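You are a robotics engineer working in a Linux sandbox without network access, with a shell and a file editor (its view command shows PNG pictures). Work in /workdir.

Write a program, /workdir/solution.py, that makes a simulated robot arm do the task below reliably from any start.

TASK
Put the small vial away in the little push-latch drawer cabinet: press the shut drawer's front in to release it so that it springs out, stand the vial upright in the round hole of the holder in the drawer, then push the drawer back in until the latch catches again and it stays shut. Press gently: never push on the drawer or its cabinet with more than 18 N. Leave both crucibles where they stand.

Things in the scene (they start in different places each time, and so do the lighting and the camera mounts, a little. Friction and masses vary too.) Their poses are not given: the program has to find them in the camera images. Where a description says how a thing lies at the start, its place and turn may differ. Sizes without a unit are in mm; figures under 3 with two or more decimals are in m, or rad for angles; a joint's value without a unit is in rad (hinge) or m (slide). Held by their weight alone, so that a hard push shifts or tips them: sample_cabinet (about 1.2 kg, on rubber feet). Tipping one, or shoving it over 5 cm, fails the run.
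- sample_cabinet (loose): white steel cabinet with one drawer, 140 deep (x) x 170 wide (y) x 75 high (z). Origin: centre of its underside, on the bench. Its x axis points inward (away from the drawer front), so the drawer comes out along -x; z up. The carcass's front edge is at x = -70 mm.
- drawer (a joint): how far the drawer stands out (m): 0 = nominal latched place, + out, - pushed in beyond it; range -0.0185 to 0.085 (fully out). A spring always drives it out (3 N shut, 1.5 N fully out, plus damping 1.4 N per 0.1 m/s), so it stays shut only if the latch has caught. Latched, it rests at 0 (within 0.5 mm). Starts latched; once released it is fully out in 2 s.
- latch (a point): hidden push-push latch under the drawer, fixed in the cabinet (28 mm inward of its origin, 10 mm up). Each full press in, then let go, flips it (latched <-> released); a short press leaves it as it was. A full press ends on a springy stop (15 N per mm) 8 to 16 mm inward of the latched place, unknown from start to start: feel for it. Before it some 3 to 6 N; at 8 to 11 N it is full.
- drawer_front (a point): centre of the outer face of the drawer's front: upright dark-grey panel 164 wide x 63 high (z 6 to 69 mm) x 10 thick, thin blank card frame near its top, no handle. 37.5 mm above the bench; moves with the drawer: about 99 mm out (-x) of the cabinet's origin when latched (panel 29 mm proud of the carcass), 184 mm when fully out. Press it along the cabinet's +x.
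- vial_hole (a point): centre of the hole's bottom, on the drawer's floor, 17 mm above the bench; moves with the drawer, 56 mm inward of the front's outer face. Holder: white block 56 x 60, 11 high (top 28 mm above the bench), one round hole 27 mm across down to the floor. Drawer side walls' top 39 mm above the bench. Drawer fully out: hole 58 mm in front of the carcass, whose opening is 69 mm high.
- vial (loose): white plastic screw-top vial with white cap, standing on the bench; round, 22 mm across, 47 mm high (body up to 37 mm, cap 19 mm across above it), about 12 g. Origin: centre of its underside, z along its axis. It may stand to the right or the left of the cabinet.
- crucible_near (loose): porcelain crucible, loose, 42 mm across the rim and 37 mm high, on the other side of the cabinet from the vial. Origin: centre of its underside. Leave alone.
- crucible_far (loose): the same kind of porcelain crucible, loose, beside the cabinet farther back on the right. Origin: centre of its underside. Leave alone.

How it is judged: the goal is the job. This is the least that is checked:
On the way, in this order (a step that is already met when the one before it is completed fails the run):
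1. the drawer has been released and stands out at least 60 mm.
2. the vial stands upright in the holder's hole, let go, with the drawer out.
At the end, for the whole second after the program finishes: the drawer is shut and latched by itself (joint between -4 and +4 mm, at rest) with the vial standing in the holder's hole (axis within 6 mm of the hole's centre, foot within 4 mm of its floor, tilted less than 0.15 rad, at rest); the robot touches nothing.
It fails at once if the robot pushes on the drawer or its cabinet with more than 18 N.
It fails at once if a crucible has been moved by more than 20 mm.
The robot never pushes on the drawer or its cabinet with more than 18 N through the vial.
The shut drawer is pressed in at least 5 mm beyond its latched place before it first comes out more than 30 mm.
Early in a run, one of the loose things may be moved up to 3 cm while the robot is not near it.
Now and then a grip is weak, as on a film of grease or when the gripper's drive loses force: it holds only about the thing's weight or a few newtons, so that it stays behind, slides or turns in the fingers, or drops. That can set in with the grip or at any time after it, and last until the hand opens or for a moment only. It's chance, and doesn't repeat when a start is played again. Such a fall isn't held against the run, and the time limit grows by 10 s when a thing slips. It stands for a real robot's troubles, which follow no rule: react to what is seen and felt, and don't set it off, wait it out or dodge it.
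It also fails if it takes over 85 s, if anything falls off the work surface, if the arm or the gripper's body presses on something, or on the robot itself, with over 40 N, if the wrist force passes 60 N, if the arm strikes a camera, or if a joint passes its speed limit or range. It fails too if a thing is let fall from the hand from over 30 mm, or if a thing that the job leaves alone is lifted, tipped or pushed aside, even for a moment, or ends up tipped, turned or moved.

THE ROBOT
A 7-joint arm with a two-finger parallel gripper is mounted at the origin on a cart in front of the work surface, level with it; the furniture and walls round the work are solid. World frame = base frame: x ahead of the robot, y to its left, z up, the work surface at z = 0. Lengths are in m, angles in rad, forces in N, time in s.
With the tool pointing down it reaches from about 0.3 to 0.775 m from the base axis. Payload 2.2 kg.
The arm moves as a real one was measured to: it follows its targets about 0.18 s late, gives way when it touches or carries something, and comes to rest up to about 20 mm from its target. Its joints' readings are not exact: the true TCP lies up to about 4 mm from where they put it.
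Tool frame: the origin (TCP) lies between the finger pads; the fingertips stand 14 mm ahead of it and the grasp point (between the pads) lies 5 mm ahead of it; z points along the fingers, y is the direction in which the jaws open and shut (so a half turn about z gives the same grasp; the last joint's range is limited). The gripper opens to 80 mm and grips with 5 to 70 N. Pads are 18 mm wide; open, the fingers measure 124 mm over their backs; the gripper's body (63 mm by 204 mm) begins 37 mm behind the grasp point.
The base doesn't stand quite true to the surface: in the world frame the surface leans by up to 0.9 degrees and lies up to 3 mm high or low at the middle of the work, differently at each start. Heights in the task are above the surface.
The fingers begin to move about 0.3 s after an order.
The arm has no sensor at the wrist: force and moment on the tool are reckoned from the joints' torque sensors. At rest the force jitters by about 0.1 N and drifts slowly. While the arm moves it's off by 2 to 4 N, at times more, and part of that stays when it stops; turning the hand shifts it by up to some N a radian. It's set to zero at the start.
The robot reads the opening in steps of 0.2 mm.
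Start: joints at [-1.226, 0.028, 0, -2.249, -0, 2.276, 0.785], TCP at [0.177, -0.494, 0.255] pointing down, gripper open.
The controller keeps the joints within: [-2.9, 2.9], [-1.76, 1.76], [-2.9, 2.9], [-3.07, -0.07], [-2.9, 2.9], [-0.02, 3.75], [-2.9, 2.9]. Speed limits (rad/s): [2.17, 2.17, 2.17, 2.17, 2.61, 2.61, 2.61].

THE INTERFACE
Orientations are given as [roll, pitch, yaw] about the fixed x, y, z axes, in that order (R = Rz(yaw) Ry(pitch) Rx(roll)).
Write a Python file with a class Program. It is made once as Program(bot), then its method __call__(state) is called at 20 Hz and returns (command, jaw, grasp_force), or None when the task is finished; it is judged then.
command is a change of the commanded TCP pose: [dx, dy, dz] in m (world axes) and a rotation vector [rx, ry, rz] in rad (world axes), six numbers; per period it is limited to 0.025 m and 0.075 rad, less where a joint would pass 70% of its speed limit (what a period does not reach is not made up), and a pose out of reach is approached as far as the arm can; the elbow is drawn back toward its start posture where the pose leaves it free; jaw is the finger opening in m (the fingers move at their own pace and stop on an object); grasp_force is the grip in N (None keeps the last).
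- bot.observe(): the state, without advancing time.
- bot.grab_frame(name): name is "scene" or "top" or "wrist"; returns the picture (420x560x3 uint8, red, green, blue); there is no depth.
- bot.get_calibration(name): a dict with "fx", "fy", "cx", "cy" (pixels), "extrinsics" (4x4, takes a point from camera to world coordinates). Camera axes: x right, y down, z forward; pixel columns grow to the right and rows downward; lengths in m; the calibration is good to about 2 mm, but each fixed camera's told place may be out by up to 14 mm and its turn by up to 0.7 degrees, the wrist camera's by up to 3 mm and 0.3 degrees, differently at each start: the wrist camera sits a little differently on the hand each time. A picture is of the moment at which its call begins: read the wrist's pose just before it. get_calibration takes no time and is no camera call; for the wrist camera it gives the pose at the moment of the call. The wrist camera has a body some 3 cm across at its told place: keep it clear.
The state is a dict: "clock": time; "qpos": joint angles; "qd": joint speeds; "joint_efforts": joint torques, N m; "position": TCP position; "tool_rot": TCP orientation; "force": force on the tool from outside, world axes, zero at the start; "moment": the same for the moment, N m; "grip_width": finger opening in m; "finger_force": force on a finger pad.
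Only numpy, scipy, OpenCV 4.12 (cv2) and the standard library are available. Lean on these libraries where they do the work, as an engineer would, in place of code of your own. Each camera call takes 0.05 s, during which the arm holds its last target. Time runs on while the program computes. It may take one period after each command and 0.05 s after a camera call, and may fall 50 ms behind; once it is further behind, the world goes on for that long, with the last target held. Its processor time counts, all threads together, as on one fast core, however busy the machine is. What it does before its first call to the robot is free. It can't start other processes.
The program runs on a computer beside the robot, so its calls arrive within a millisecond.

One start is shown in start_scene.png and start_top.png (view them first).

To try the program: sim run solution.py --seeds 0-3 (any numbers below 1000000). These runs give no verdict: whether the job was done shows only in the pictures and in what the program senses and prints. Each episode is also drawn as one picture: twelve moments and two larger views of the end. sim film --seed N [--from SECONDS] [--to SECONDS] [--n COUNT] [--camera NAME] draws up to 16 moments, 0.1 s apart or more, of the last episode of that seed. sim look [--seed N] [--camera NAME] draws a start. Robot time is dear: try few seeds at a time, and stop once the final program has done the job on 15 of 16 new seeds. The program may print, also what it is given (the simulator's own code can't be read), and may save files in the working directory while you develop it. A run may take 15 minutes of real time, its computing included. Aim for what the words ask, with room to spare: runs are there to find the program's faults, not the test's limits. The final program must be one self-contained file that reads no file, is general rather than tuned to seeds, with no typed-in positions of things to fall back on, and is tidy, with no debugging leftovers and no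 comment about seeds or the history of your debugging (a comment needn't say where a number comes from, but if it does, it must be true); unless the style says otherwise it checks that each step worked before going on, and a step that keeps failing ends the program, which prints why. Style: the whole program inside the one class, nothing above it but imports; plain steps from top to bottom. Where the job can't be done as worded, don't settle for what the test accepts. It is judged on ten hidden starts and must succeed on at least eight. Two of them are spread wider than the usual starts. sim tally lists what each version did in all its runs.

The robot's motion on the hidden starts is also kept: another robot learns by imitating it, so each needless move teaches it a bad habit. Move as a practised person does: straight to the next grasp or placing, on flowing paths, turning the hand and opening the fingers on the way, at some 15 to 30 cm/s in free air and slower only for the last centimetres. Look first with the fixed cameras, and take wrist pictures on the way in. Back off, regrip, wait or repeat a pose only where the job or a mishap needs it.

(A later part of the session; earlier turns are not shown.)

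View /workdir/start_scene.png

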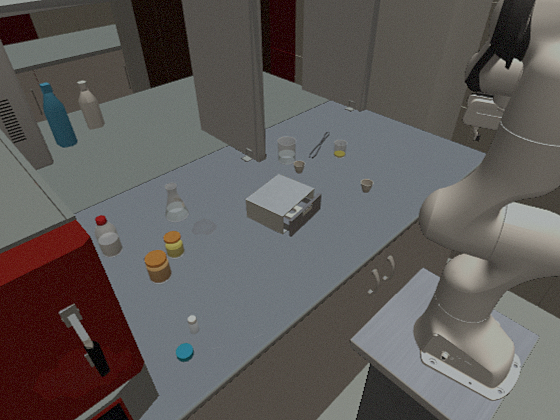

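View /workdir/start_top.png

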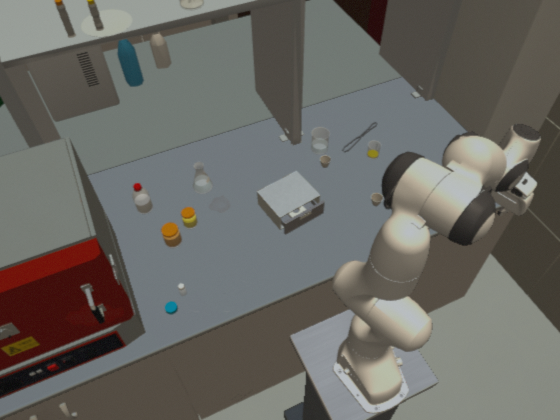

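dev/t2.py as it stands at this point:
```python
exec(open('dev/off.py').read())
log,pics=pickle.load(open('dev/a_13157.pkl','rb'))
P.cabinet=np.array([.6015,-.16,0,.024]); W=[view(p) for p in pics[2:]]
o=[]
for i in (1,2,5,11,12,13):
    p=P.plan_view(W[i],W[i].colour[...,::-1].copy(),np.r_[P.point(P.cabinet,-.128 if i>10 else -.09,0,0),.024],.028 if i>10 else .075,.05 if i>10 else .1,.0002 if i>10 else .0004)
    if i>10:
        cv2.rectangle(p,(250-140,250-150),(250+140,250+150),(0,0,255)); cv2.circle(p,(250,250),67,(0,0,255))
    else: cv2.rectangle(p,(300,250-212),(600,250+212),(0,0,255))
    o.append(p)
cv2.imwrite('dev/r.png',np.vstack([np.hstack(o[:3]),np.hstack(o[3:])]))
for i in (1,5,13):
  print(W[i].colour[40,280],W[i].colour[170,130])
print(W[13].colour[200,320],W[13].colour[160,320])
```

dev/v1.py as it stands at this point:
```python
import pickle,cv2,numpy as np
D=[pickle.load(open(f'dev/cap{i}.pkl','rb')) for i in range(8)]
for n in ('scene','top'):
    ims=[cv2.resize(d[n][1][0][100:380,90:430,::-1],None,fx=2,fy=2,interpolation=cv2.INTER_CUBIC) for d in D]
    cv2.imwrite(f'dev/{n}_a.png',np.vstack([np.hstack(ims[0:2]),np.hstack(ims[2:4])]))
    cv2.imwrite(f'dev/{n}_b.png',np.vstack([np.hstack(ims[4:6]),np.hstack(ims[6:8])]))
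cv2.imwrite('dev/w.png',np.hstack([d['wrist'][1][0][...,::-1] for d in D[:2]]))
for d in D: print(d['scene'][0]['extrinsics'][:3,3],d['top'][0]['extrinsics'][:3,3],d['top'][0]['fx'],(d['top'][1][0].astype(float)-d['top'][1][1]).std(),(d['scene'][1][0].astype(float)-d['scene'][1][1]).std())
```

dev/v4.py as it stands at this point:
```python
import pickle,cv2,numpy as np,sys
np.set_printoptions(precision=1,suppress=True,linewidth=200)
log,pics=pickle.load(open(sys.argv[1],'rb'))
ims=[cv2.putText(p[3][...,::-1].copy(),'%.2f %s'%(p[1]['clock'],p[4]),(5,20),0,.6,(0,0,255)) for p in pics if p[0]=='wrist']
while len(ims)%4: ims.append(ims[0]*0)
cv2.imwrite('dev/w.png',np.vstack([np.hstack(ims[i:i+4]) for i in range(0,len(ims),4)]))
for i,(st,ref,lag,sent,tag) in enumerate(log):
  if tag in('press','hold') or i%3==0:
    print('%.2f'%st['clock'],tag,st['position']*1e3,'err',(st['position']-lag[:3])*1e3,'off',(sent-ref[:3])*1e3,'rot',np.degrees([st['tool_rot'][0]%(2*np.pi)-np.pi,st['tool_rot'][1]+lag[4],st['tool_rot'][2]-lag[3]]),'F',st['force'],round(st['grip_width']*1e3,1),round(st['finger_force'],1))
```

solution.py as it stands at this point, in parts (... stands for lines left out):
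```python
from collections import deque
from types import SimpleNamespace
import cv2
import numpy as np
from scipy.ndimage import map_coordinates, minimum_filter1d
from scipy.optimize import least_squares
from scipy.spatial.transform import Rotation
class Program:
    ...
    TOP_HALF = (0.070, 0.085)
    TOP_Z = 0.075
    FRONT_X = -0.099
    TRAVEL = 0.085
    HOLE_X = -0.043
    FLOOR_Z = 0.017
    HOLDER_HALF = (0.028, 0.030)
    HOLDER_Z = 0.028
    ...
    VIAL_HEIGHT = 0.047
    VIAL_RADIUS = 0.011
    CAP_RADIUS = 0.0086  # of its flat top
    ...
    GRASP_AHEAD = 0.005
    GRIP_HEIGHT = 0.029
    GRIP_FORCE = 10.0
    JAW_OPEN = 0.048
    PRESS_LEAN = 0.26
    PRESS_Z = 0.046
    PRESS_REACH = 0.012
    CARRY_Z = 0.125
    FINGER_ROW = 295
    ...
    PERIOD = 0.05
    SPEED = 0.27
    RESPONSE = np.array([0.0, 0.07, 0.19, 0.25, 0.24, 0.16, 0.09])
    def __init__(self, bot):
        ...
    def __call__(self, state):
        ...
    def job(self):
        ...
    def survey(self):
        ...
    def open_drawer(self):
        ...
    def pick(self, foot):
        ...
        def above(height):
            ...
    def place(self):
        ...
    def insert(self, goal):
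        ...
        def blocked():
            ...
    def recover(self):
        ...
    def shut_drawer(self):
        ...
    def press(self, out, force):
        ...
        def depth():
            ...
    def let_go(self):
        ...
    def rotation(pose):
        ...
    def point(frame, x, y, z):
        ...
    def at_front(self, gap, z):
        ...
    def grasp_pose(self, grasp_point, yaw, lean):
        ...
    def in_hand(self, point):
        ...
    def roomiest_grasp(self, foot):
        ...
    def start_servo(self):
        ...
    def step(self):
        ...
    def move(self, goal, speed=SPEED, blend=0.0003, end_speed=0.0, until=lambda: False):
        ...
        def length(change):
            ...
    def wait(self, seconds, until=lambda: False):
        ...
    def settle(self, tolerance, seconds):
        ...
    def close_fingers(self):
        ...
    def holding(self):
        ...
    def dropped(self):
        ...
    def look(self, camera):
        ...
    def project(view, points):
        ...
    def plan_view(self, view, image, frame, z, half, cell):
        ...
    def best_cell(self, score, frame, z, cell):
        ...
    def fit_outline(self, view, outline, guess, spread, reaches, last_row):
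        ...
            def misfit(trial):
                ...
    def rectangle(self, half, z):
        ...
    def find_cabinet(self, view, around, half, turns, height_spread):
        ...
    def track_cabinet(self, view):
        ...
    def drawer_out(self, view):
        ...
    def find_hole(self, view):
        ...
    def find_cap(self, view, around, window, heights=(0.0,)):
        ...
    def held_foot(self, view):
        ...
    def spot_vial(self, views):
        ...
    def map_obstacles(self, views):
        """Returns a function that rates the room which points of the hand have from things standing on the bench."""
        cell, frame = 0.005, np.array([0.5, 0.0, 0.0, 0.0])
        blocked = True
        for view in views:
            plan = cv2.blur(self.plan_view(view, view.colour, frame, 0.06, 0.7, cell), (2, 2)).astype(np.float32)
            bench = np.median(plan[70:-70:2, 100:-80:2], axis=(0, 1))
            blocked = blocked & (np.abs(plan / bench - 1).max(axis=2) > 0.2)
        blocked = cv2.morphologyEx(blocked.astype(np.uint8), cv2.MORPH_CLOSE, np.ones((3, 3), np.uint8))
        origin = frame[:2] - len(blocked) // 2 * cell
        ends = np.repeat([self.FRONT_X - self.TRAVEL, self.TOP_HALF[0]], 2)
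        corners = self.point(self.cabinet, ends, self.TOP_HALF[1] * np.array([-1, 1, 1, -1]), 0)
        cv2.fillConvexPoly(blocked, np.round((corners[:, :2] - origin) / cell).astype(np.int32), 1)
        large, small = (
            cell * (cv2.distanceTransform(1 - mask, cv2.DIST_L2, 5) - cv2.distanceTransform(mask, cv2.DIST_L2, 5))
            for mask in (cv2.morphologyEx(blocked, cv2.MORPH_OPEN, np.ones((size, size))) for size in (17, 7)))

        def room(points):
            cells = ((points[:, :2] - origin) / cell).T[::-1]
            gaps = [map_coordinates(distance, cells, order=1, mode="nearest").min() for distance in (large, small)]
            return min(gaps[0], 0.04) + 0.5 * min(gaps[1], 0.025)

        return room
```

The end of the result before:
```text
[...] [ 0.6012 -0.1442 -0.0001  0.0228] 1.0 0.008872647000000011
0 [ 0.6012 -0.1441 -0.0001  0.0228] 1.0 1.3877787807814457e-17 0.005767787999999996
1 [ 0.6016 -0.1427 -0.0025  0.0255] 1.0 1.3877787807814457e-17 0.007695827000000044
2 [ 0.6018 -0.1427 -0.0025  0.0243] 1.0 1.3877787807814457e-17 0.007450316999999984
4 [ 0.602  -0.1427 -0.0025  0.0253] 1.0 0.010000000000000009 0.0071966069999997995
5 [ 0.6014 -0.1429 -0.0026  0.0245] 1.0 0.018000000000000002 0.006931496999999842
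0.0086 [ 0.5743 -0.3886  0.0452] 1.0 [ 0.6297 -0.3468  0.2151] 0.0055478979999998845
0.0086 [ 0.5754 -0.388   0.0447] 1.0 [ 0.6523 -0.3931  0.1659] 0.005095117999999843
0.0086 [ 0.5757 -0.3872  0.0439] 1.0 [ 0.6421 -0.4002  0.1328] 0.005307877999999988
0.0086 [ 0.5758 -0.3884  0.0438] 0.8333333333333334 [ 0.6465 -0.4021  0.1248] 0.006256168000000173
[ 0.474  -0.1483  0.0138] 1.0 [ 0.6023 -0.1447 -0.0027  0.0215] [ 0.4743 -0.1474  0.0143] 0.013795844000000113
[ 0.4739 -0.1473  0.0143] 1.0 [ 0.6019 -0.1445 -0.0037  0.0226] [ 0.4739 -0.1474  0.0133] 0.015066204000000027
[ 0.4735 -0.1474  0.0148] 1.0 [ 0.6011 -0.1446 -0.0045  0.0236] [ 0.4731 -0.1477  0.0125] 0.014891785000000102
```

```bash
cd /workdir; cat > dev/t3.py <<'E'
exec(open('dev/off.py').read())
ims=[]
for i in (1,2,5,7):
    d=pickle.load(open(f'dev/cap{i}.pkl','rb')); bot.set(d['st'],{n:(d[n][0],d[n][1][0]) for n in('scene','top')})
    v=P.survey(); g=P.roomiest_grasp(v); print(v,g)
    row=[P.plan_view(w,w.colour[...,::-1].copy(),np.array([.5,0,0,0]),.06,.7,.005) for w in (P.look('scene'),P.look('top'))]
    cl=dict(zip(P.room.__code__.co_freevars,[c.cell_contents for c in P.room.__closure__]))
    row.append(np.dstack([(cl['large']>0)*255,(cl['small']>0)*255,(cl['small']>0)*255]).astype('u1'))
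    row=[cv2.resize(r,None,fx=3,fy=3,interpolation=0) for r in row]
    for im in row:
      for h in v+P.rotation([0,0,0,*g]).apply([[0,0,0],[.0315,.102,-.037],[-.0315,.102,-.037],[.0315,-.102,-.037],[-.0315,-.102,-.037],[.083,.013,-.083]]): cv2.circle(im,(int((h[0]+.2)*600),int((h[1]+.7)*600)),3,(0,0,255),-1)
    ims.append(np.hstack([r[520:,220:640] for r in row]))
cv2.imwrite('dev/r.png',np.vstack(ims))
E
python3 dev/t3.py
```

View /workdir/dev/r.png

```text
[0.495 0.425 0.   ] (np.float64(-1.0590884597805856), 0.0)
[0.4337 0.46   0.    ] (np.float64(1.173230903585822), 0.26)
[0.5225 0.3063 0.    ] (np.float64(-0.08077440363742283), 0.0)
[0.39   0.3375 0.    ] (np.float64(-0.17188296570810763), 0.0)
```

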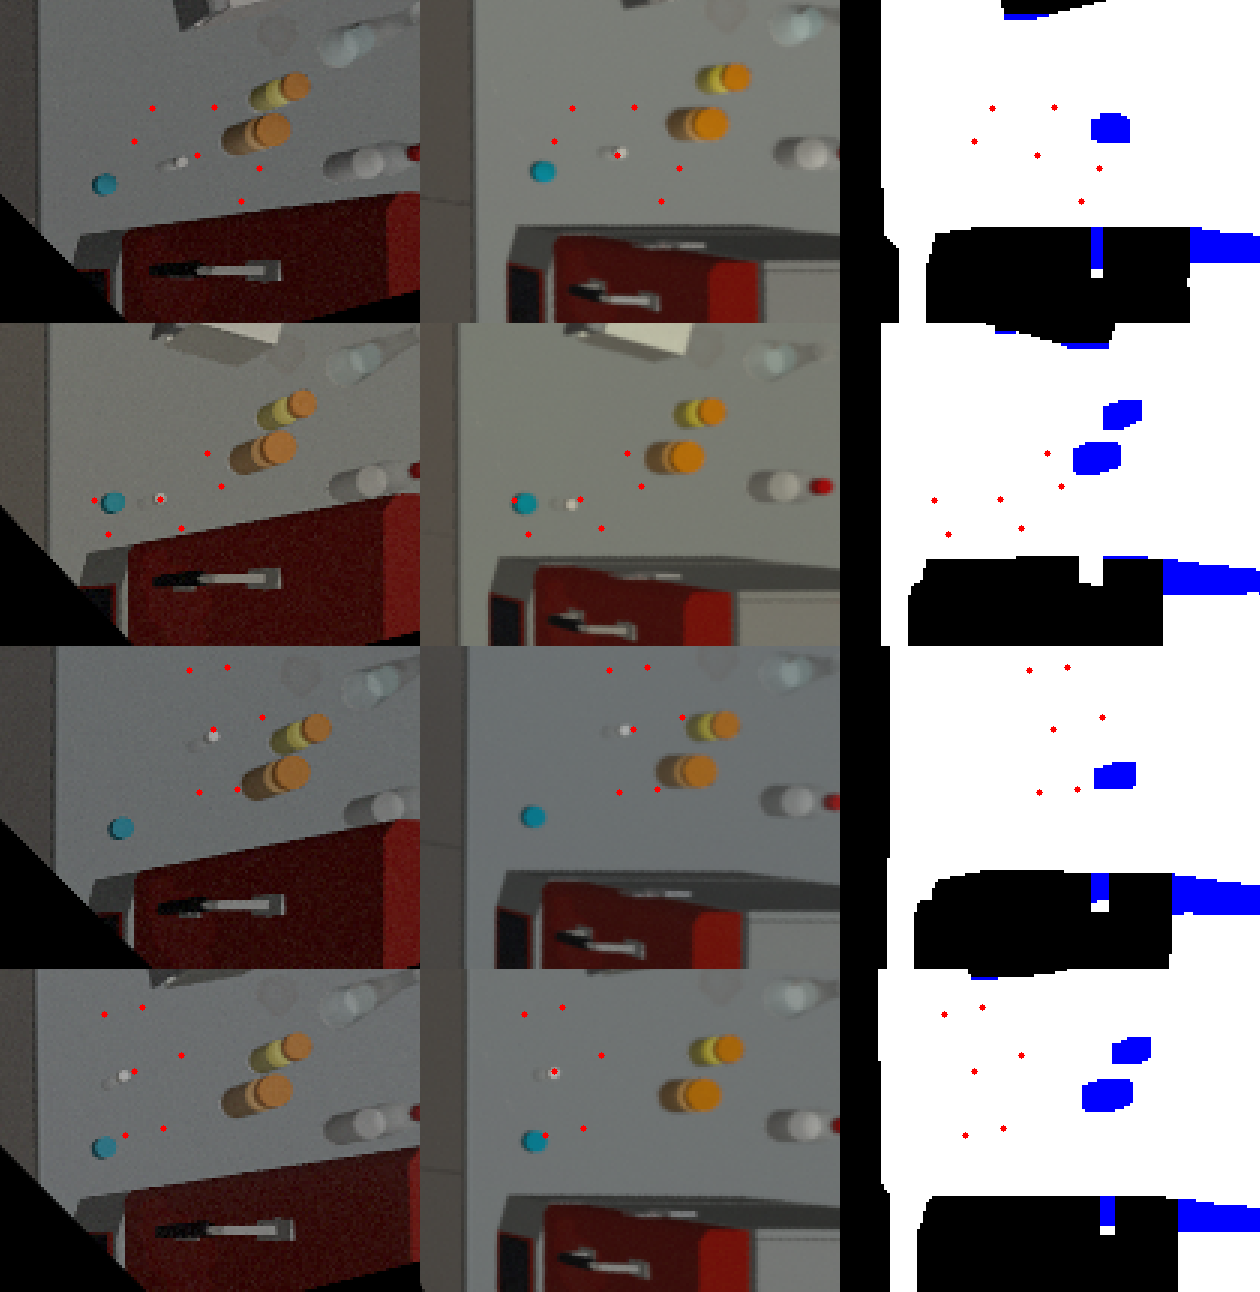

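```bash
cd /workdir; sed -i 's/for size in (17, 7)/for size in (17, 5)/' solution.py
cat > dev/tail.py <<'E'


import pickle as _pk, inspect as _in
np.set_printoptions(precision=4,suppress=True,linewidth=200)
_Base=Program
class Program(_Base):
    def __init__(s,bot):
        super().__init__(bot); s.log=[]; s.pics=[]
    def tag(s):
        n=[];g=s.steps
        while g is not None: n.append(g.gi_code.co_name); g=g.gi_yieldfrom
        return '/'.join(n[1:-1])
    def look(s,c):
        cal=s.bot.get_calibration(c); v=super().look(c); s.pics.append((c,s.seen,cal,v.colour,_in.currentframe().f_back.f_code.co_name)); return v
    def meddle(s,r): return r
    def __call__(s,st):
        try: r=super().__call__(st)
        except Exception:
            import traceback; print(traceback.format_exc()); r=None
        if r is None:
            n='%d'%(s.pics[0][2]['extrinsics'][0,3]*-1e5); print('log',n); _pk.dump((s.log,s.pics),open(f'/workdir/dev/L{n}.pkl','wb'))
        else:
            s.log.append((st,s.target.copy(),s.RESPONSE@np.array(s.history),s.sent_position.copy(),s.tag())); r=s.meddle(r)
        return r
def _w(n):
    f=getattr(_Base,n)
    def g(s,*a,**k):
        r=f(s,*a,**k); print('%.2f'%s.state['clock'],n,np.array(r) if r is not None else None); return r
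    setattr(Program,n,g)
for _n in VERB: _w(_n)
E
cat > dev/mk.sh <<'E'
#!/bin/bash
# mk.sh [extra]
(cat /workdir/solution.py; echo "VERB='${VERB-spot_vial roomiest_grasp find_cap find_hole held_foot drawer_out}'.split()"; cat /workdir/dev/tail.py $1) > /workdir/dev/run.py
E
chmod +x dev/mk.sh; dev/mk.sh; sim run dev/run.py --seeds 1-2
```

```text
seed 1: stopped at 25.87 s: the arm or the gripper's body pressed on something with over 40 N (25.87 s, 0.05 s of it while the program computed)
  peaks (forces smoothed over 0.04 s; joint_speed as a share of its limit): {'wrist_N': 12.62, 'joint_speed': 0.71}
  printed:
    0.00 spot_vial [0.4337 0.46   0.    ]
    5.85 drawer_out 0.014000000000000012
    5.85 roomiest_grasp [1.1469 0.26  ]
    7.50 find_cap [0.4286 0.4334 0.0486]
    8.05 find_cap [0.4276 0.4331 0.0482]
    9.45 find_cap [0.4253 0.4351 0.0483]
    11.40 find_hole [0.4415 0.0717 0.0184]
    11.40 find_cap [0.4416 0.1007 0.141 ]
    11.40 held_foot [-0.006  -0.0023  0.0319]
    11.75 find_hole [0.4424 0.0719 0.0188]
    11.75 find_cap None
    11.75 held_foot [-0.0058 -0.0023  0.0324]
    13.80 find_cap [0.4422 0.0725 0.0649]
    17.90 drawer_out 0.06600000000000002
    The latch did not catch.
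    25.05 drawer_out 0.08700000000000001
    The latch did not catch.
seed 2: ran (10.6 s)
  peaks (forces smoothed over 0.04 s; joint_speed as a share of its limit): {'wrist_N': 20.08, 'joint_speed': 0.53}
  printed:
    0.00 spot_vial [0.495 0.425 0.   ]
    6.10 drawer_out 0.013000000000000012
    6.10 roomiest_grasp [-1.0732  0.    ]
    7.40 find_cap [0.4927 0.4163 0.0529]
    7.85 find_cap [0.4908 0.4169 0.0502]
    9.25 find_cap None
    The fingers missed the vial.
    Stopped: no recovery
    log 13407
seed 1 drawn, picture: /workdir/pics/film_12_1.png
seed 2 drawn, picture: /workdir/pics/film_12_2.png
2 run
```

View /workdir/pics/film_12_1.png

```bash
cd /workdir; python3 - <<'E'
s=open('dev/v4.py').read()
s=s.replace("if tag in('press','hold') or i%3==0:","if len(sys.argv)>2 and float(sys.argv[2])<=st['clock']<=float(sys.argv[3]) and i%int(sys.argv[4])==0:")
s=s.replace("cv2.imwrite('dev/w.png',np.vstack([np.hstack(ims[i:i+4]) for i in range(0,len(ims),4)]))","cv2.imwrite('dev/w.png',cv2.resize(np.vstack([np.hstack(ims[i:i+4]) for i in range(0,len(ims),4)]),None,fx=.75,fy=.75,interpolation=cv2.INTER_AREA))")
open('dev/v4.py','w').write(s)
E
python3 dev/v4.py dev/L13407.pkl 0 10 2
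```

View /workdir/dev/w.png

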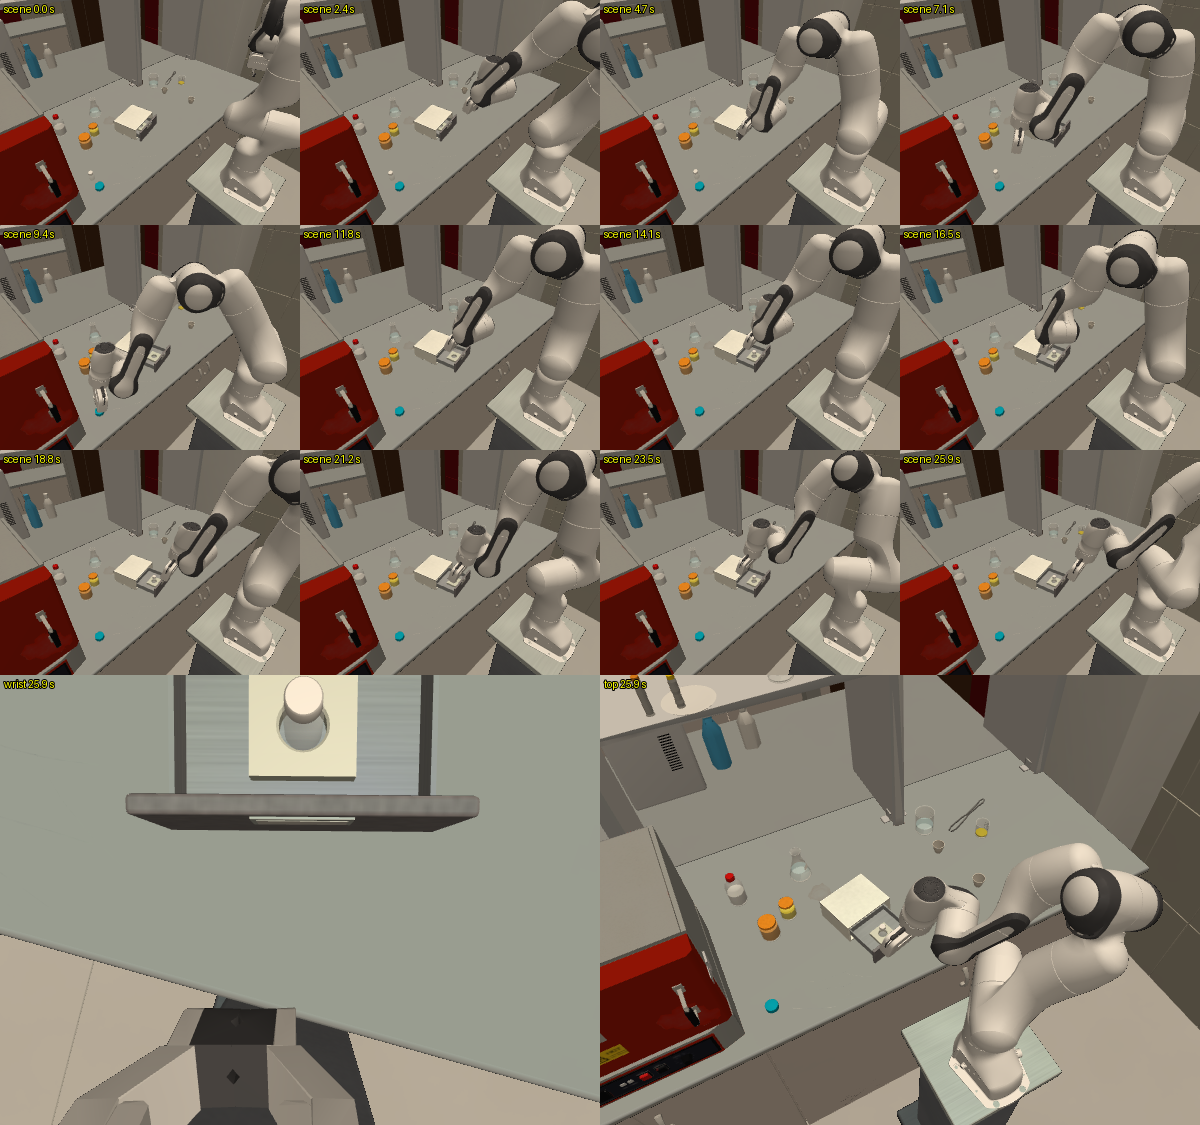

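```text
0.00 open_drawer/move [ 177.  -492.7  253.1] err [0. 0. 0.] off [0. 0. 0.] rot [0.  0.2 0. ] F [0. 0. 0.] 80.6 0.0
0.20 open_drawer/move [ 177.  -492.7  253.1] err [-0.6 -1.2  0.2] off [ 0.2  0.4 -0.1] rot [ 0.   0.2 -0.1] F [ 0.  -0.2 -0. ] 80.6 0.0
0.30 open_drawer/move [ 177.4 -491.9  252.1] err [-1.5 -3.2 -0.5] off [0.7 1.4 0.1] rot [ 0.   0.3 -0.3] F [-0.7 -0.8  0.6] 80.6 0.0
0.40 open_drawer/move [ 181.7 -486.7  248. ] err [-1.6 -7.3 -3.3] off [1.2 3.7 1.2] rot [ 0.   0.5 -0.5] F [-1.1 -2.6  1.4] 80.6 0.0
0.50 open_drawer/move [ 192.3 -472.5  242.3] err [  0.3 -11.5  -6.4] off [1.  7.2 3.3] rot [ 0.   0.7 -0.5] F [-1.3 -2.8  0.9] 74.2 0.0
0.60 open_drawer/move [ 207.1 -449.9  238. ] err [  4.  -12.1  -7.6] off [-0.4 10.7  5.5] rot [-0.1  0.8 -0. ] F [ 0.5 -2.1 -0.5] 64.7 0.0
0.70 open_drawer/move [ 222.  -422.4  236.3] err [ 7.5 -8.8 -6. ] off [-2.8 12.7  7. ] rot [-0.2  0.8  0.7] F [ 1.5 -0.1 -1.3] 54.9 0.0
0.80 open_drawer/move [ 234.7 -393.1  236.4] err [ 8.7 -3.7 -2.6] off [-5.3 13.2  7.3] rot [-0.2  0.7  1.2] F [ 0.6 -1.7 -0.8] 44.9 0.0
0.90 open_drawer/move [ 244.5 -364.5  236.6] err [7.  0.7 0.9] off [-7.1 12.5  6.7] rot [-0.2  0.4  1.2] F [-0.9 -1.5 -0.4] 35.0 0.0
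1.00 open_drawer/move [ 252.6 -337.5  235.4] err [3.7 3.5 3. ] off [-7.7 11.3  5.7] rot [-0.2  0.2  1. ] F [-0.1 -1.5  0.9] 24.7 0.0
1.10 open_drawer/move [ 260.8 -312.   232.5] err [0.4 4.8 3.4] off [-7.5 10.   4.7] rot [-0.2 -0.   0.7] F [-1.1 -2.4  1.6] 14.8 0.0
1.20 open_drawer/move [ 270.1 -287.6  228.3] err [-1.8  5.   2.6] off [-6.8  8.6  4.1] rot [-0.2 -0.1  0.4] F [-0.9 -1.2  1.9] 4.8 0.0
1.30 open_drawer/move [ 280.8 -263.7  223.7] err [-2.6  4.7  1.3] off [-6.   7.4  3.9] rot [-0.2 -0.1  0.2] F [-0.4 -0.5  0.9] 0.7 0.0
1.40 open_drawer/move [ 292.4 -240.1  219.4] err [-2.5  4.1  0.3] off [-5.3  6.3  3.9] rot [-0.2 -0.1  0.1] F [ 0.7 -0.3  0.2] 0.5 0.0
1.50 open_drawer/move [ 304.4 -216.5  215.6] err [-2.   3.4 -0.2] off [-4.9  5.5  4. ] rot [-0.2 -0.1  0. ] F [ 0.2 -2.1 -0.6] 0.5 0.0
1.60 open_drawer/move [ 316.4 -193.   212.3] err [-1.4  2.8 -0.1] off [-4.5  4.8  4. ] rot [-0.2 -0.1 -0. ] F [-0.2 -1.4  0.7] 0.5 0.0
1.70 open_drawer/move [ 328.2 -169.3  209.3] err [-1.1  2.3  0.2] off [-4.3  4.3  4. ] rot [-0.2 -0.1 -0. ] F [-2.1 -1.5 -0.1] 0.5 0.0
1.80 open_drawer/move [ 339.3 -145.5  206.9] err [-1.5  1.8  1.1] off [-3.8  3.8  3.6] rot [-0.2 -0.2 -0. ] F [-1.3 -1.8 -1. ] 0.5 0.0
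1.90 open_drawer/move [ 349.6 -121.9  205.6] err [-2.7  1.2  3.1] off [-3.   3.5  2.6] rot [-0.4 -0.5 -0. ] F [-0.2 -0.5 -0.4] 0.5 0.0
2.00 open_drawer/move [359.4 -98.4 204.7] err [-4.4  0.5  5.6] off [-1.7  3.5  0.9] rot [-0.6 -0.8  0. ] F [0.6 0.4 0.4] 0.5 0.0
2.10 open_drawer/move [368.2 -75.  202. ] err [-7.1 -0.4  6.2] off [ 0.4  3.7 -0.9] rot [-0.8 -1.2 -0. ] F [-0.7 -1.3 -0.2] 0.5 0.0
2.20 open_drawer/move [376.6 -51.5 197.3] err [-10.2  -1.    4.8] off [ 3.5  4.  -2.1] rot [-0.8 -1.3 -0.2] F [-1.9 -1.4  1.2] 0.5 0.0
2.30 open_drawer/move [387.  -28.  192.5] err [-11.3  -1.7   3.3] off [ 6.7  4.5 -2.7] rot [-0.7 -1.2 -0.3] F [-2.4  0.   1.4] 0.5 0.0
2.40 open_drawer/move [399.7  -4.6 188.2] err [-10.1  -2.5   2.4] off [ 9.3  5.3 -3.3] rot [-0.8 -1.  -0.1] F [ 0.3 -1.   1.5] 0.5 0.0
2.50 open_drawer/move [413.5  20.7 184.2] err [-7.7 -1.4  1.7] off [11.1  5.6 -3.7] rot [-0.9 -0.8  0.1] F [-0.4 -0.7 -2. ] 0.5 0.0
2.60 open_drawer/move [427.2  46.7 180.2] err [-5.6  0.3  1. ] off [12.3  5.3 -3.9] rot [-0.9 -0.6  0.3] F [-0.6 -0.1  0.4] 0.5 0.0
2.70 open_drawer/move [440.1  71.  176.5] err [-3.8  1.2  0.5] off [13.2  4.9 -4. ] rot [-0.8 -0.5  0.4] F [-0.1 -0.4  2.1] 0.5 0.0
2.85 open_drawer/move [457.   98.3 171.6] err [-0.8 -0.7  0.2] off [13.3  5.2 -4. ] rot [ 0.2 -0.1 -0.3] F [-0.7  0.6  0. ] 0.5 0.0
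2.95 open_drawer/move [465.  109.3 167.8] err [ 1.4 -1.3  1.1] off [12.8  5.7 -4.3] rot [ 0.6  0.1 -0.3] F [-0.5  0.5 -0.6] 0.5 0.0
3.05 open_drawer/move [471.  117.5 160.2] err [ 3.1 -0.4  3.8] off [11.7  5.7 -5.6] rot [ 0.5 -0.2 -0.1] F [-0.5 -0.5  1.1] 0.5 0.0
3.15 open_drawer/press/move [474.7 123.7 146.3] err [2.8 0.7 6.6] off [10.9  5.3 -7.7] rot [ 0.4 -0.4 -0.1] F [1.  0.3 2.1] 0.5 0.0
3.30 open_drawer/press/move [477.4 130.1 117.4] err [0.6 1.7 5.4] off [10.9  4.8 -9.5] rot [ 0.7  0.4 -0.2] F [0.8 0.2 2.2] 0.5 0.0
3.40 open_drawer/press/move [478.5 131.5  99.2] err [0.3 1.5 0.9] off [10.9  4.3 -9.4] rot [ 0.8  1.  -0.2] F [2.6 1.1 1.7] 0.5 0.0
3.50 open_drawer/press [479.4 131.   82. ] err [ 0.9  0.5 -3.3] off [10.6  4.3 -7.9] rot [ 0.7  1.1 -0.2] F [ 1.2 -0.9  2.4] 0.5 0.0
3.60 open_drawer/press [479.5 130.5  65.4] err [ 0.7 -0.1 -4.8] off [10.3  4.4 -6.4] rot [ 0.5  1.  -0.3] F [ 1.5 -0.4  3.2] 0.5 0.0
3.70 open_drawer/press [480.  130.8  51.8] err [-0.2  0.2 -6.1] off [10.5  4.4 -4.8] rot [ 0.3  1.1 -0.3] F [0.3 0.1 1.7] 0.5 0.0
3.80 open_drawer/press [482.8 130.9  43.8] err [-0.2  1.  -7.2] off [10.6  4.  -2.8] rot [ 0.1  1.1 -0.3] F [-0.9  0.7  2.5] 0.5 0.0
3.90 open_drawer/press [487.4 130.4  41.3] err [ 1.1  1.4 -6.6] off [10.2  3.6 -1. ] rot [-0.   0.8 -0.1] F [-1.1  1.1  2.2] 0.5 0.0
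4.00 open_drawer/press [492.2 129.2  42.1] err [ 2.4  1.1 -4.2] off [ 9.4  3.3 -0.1] rot [-0.1  0.2 -0.1] F [-0.8  1.2  1.6] 0.5 0.0
4.10 open_drawer/press [496.2 127.8  43.7] err [ 3.   0.6 -1.9] off [8.5 3.2 0.2] rot [-0.1 -0.3 -0.1] F [0.2 0.7 1.4] 0.5 0.0
4.20 open_drawer/press [499.1 126.4  44.7] err [ 2.6  0.2 -0.5] off [8.4 3.  0.2] rot [ 0.1 -0.5 -0.5] F [-1.2  0.9  2.2] 0.5 0.0
4.30 open_drawer/press [500.2 126.2  44.8] err [ 0.3  0.9 -0.2] off [8.4 2.8 0.2] rot [ 0.1 -0.4 -0.9] F [-3.6  1.1  2.7] 0.5 1.4
4.40 open_drawer/press [501.1 126.   44.8] err [-2.1  1.7 -0.2] off [8.3 2.5 0.3] rot [ 0.1 -0.2 -0.9] F [-3.   1.6  3.4] 0.5 1.8
4.50 open_drawer/press [502.3 125.6  44.9] err [-4.3  2.2  0. ] off [8.2 2.3 0.2] rot [ 0.1  0.1 -0.7] F [-3.1  3.2  3. ] 0.5 1.8
4.60 open_drawer/press [503.9 125.1  45. ] err [-6.1  2.7  0.1] off [8.1 2.  0.2] rot [ 0.1  0.2 -0.4] F [-3.2  3.3  3.6] 0.5 1.9
4.70 open_drawer/press [506.3 124.5  45. ] err [-7.   3.   0.1] off [8.1 1.8 0.2] rot [ 0.1  0.3 -0.3] F [-3.2  2.8  3.6] 0.5 2.0
4.80 open_drawer/press [509.3 123.7  45. ] err [-7.5  3.1  0.1] off [8.  1.5 0.1] rot [ 0.1  0.3 -0.2] F [-2.7  3.3  2.9] 0.5 2.0
4.90 open_drawer/press [511.7 123.1  44.9] err [-8.4  3.5 -0. ] off [7.9 1.2 0.2] rot [ 0.1  0.3 -0.1] F [-4.3  3.2  4.3] 0.5 2.9
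5.00 open_drawer/press [513.8 122.6  44.9] err [-9.7  3.9  0.1] off [7.8 1.  0.1] rot [0.1 0.3 0. ] F [-4.7  3.9  3.3] 0.5 3.0
5.10 open_drawer/press [514.7 122.4  44.8] err [-12.1   4.7  -0. ] off [7.7 0.6 0.2] rot [0.  0.4 0.1] F [-10.3   3.4   6.7] 0.5 5.7
5.20 open_drawer/press/wait [515.3 122.3  44.9] err [-14.6   5.5  -0. ] off [7.6 0.3 0.2] rot [-0.1  0.4  0.2] F [-14.    3.3   8.6] 0.5 7.4
5.30 open_drawer/let_go/move [515.6 122.3  44.7] err [-16.4   6.   -0.2] off [ 7.6 -0.1  0.2] rot [-0.2  0.5  0.2] F [-16.    3.1  12. ] 0.5 8.3
5.40 open_drawer/let_go/move [515.5 122.4  44.5] err [-16.    5.9  -0.5] off [ 7.5 -0.4  0.4] rot [-0.3  0.4  0.2] F [-15.3   2.4  13.7] 0.5 7.9
5.50 open_drawer/let_go/move [514.5 122.6  44.4] err [-11.3   4.5  -1.3] off [ 7.4 -0.8  0.7] rot [-0.1  0.   0.5] F [-8.   1.9  9.5] 0.5 4.4
5.60 open_drawer/let_go/move [512.9 122.9  44.2] err [-1.7  1.7 -2.7] off [ 7.3 -1.1  1.6] rot [ 0.  -0.5  1. ] F [-1.   1.6  4.9] 0.5 1.3
5.70 open_drawer/let_go/move [508.4 124.2  43.1] err [ 7.1 -0.7 -5.3] off [ 4.9 -0.8  3.2] rot [ 0.  -0.7  1.2] F [1.3 0.6 4.3] 0.5 0.8
5.80 open_drawer/let_go/move [499.3 127.2  42.3] err [10.9 -1.3 -8.6] off [ 1.3 -0.3  5.8] rot [-0.1 -0.6  1.1] F [1.6 0.1 1.9] 0.5 0.0
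5.90 open_drawer/let_go/move [489.8 132.2  46.6] err [ 11.6   0.9 -11.5] off [-1.8 -0.6  9.2] rot [-0.  -0.4  1. ] F [-0.4  1.8 -0. ] 0.5 0.0
6.00 open_drawer/let_go/move [484.1 136.6  60.3] err [ 11.5   3.7 -12.4] off [-4.8 -2.  12.6] rot [ 0.8 -0.5 -0.4] F [-0.4  1.4 -1.1] 0.5 0.0
6.10 pick/move [481.2 139.   81.9] err [11.1  5.4 -9.8] off [-7.7 -3.6 15.1] rot [ 1.1 -0.5 -1.2] F [ 0.2  2.6 -2.2] 0.5 0.0
6.25 pick/move [477.  138.2 120. ] err [9.4 3.2 0.4] off [-10.7  -4.6  14.5] rot [ 0.8 -0.8 -1.2] F [ 2.5  0.5 -0.1] 0.5 0.0
6.35 pick/move [471.9 137.6 138.8] err [ 5.1 -0.5  6.8] off [-11.9  -4.2  12. ] rot [ 0.5 -1.  -1.1] F [ 1.9 -2.1 -1. ] 0.5 0.0
6.45 pick/move [466.  142.6 151. ] err [-1.  -4.8 10.6] off [-11.   -2.5   8.7] rot [ 0.3 -0.8 -0.9] F [-0.4 -1.4 -0.3] 0.5 0.0
6.55 pick/move [459.9 155.8 156. ] err [-8.5 -9.7 10.7] off [-8.   0.5  5.8] rot [ 0.  -0.5  0.4] F [-0.8 -2.9  0.4] 6.6 0.0
6.65 pick/move [455.7 177.5 157.2] err [-15.  -12.4  10.8] off [-3.4  4.2  3.1] rot [-0.1 -0.4  1.3] F [-1.  -0.6  0.5] 16.1 0.0
6.75 pick/move [455.8 205.4 157.4] err [-17.6 -11.1  11.7] off [ 1.7  7.1 -0.2] rot [-0.  -0.5  1.7] F [ 1.2 -0.7 -0.1] 26.1 0.0
6.85 pick/move [460.2 235.9 156. ] err [-16.1  -7.4  11.2] off [ 5.8  8.7 -3.2] rot [ 0.1 -0.5  1.6] F [ 0.5 -0.5  0.9] 36.1 0.0
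6.95 pick/move [467.1 266.2 152.5] err [-11.9  -4.    8.6] off [ 8.6  9.4 -5.2] rot [ 0.2 -0.4  1.2] F [-0.6  0.3  1. ] 45.4 0.0
7.05 pick/move [474.8 295.  147.4] err [-7.  -2.1  4.3] off [10.   9.8 -6. ] rot [ 0.1 -0.3  0.9] F [-0.5 -1.2  0.9] 47.7 0.0
7.15 pick/move [481.9 322.3 142. ] err [-2.6 -1.6 -0.2] off [10.3 10.2 -5.5] rot [ 0.  -0.1  0.6] F [ 0.5 -0.3  0.6] 47.9 0.0
7.25 pick/move [487.7 349.1 137.7] err [ 0.4 -1.6 -3.7] off [ 9.9 10.6 -4.1] rot [-0.1 -0.1  0.3] F [-2.  -1.3  0.4] 47.9 0.0
7.35 pick/move [491.9 375.4 135.2] err [ 1.9 -1.  -5.4] off [ 9.2 10.9 -2.5] rot [-0.2 -0.1  0.1] F [-0.4  0.6 -0.9] 47.9 0.0
7.50 pick/move [495.2 409.6 134.2] err [ 2.   1.6 -5.2] off [ 8.6 10.4 -0.9] rot [-0.2 -0.1  0.1] F [-0.7  0.2 -0.9] 47.9 0.0
7.60 pick/move [496.3 424.  133.7] err [ 1.8  2.9 -4.1] off [8.1 9.4 0.2] rot [-0.2 -0.2  0.4] F [-0.4 -1.2  0.3] 47.9 0.0
7.70 pick/move [497.3 432.  131.1] err [ 2.2  4.5 -2.2] off [7.5 8.1 0.6] rot [-0.2 -0.   0. ] F [-0.1 -1.6 -0.3] 47.9 0.0
7.80 pick/move [496.7 432.4 123.6] err [1.8 4.1 0.2] off [7.  6.9 0.3] rot [-0.7 -0.  -0.2] F [-0.6  0.3 -0.2] 47.9 0.0
7.95 pick/move [498.4 426.9 104.7] err [4.6 4.3 2.7] off [ 5.7  5.8 -0.6] rot [-1.1 -0.1 -1. ] F [-0.3 -1.5  1. ] 47.9 0.0
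8.05 pick/move [499.2 423.5  91.2] err [6.1 4.3 1.3] off [ 3.7  4.4 -1. ] rot [-1.1 -0.  -1.6] F [ 1.4 -0.2  1.1] 47.9 0.0
8.15 pick/move [498.5 421.8  79. ] err [ 5.9  3.7 -1.4] off [ 2.1  3.5 -0.3] rot [-0.8  0.2 -1.8] F [ 0.3 -0.8  1.9] 47.9 0.0
8.25 pick/move [496.3 420.6  67.1] err [ 4.1  2.8 -2.8] off [1.2 2.9 0.6] rot [-0.6  0.3 -1.8] F [-0.3 -0.1  1.3] 47.9 0.0
8.35 pick/move [493.5 419.5  55.7] err [ 1.9  2.  -2.3] off [1.  2.4 1.2] rot [-0.4  0.4 -1.7] F [ 0.1 -0.6  0.7] 47.9 0.0
8.45 pick/move [491.2 418.7  45.9] err [-0.   1.5 -2.1] off [1.2 2.1 1.6] rot [-0.3  0.4 -1.3] F [ 2.  -0.7  0.2] 47.9 0.0
8.55 pick/close_fingers/wait [490.  418.2  39.2] err [-1.   1.2 -2.4] off [1.5 1.8 2.3] rot [-0.3  0.4 -1. ] F [ 0.9 -1.5 -0.2] 47.9 0.0
8.65 pick/close_fingers/wait [489.8 417.9  36.1] err [-1.   0.9 -2.4] off [1.8 1.6 3. ] rot [-0.2  0.3 -0.6] F [ 0.9 -1.9  0.3] 47.9 0.0
8.75 pick/close_fingers/wait [490.3 417.6  35.8] err [-0.5  0.6 -1.6] off [1.9 1.4 3.4] rot [-0.1  0.2 -0.4] F [ 0.8 -1.6  0.3] 47.9 0.0
8.85 pick/close_fingers/wait [490.8 417.3  35.9] err [ 0.   0.4 -1.4] off [1.8 1.3 3.7] rot [-0.   0.1 -0.2] F [ 0.7 -1.7  0.2] 47.9 0.0
8.95 pick/close_fingers/wait [491.2 417.   35.8] err [ 0.4  0.1 -1.4] off [1.7 1.3 4. ] rot [ 0.   0.  -0.1] F [ 1.  -1.5 -0.3] 41.8 0.0
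9.05 pick/close_fingers/wait [491.3 416.9  35.8] err [ 0.5 -0.  -1.4] off [1.5 1.4 4.4] rot [ 0.  -0.1  0. ] F [ 0.9 -1.5 -0.1] 32.2 0.0
9.15 pick/close_fingers/wait [491.3 416.9  35.8] err [ 0.5 -0.  -1.4] off [1.4 1.4 4.8] rot [ 0.  -0.1  0.1] F [ 0.8 -1.6 -0.2] 22.2 0.0
```

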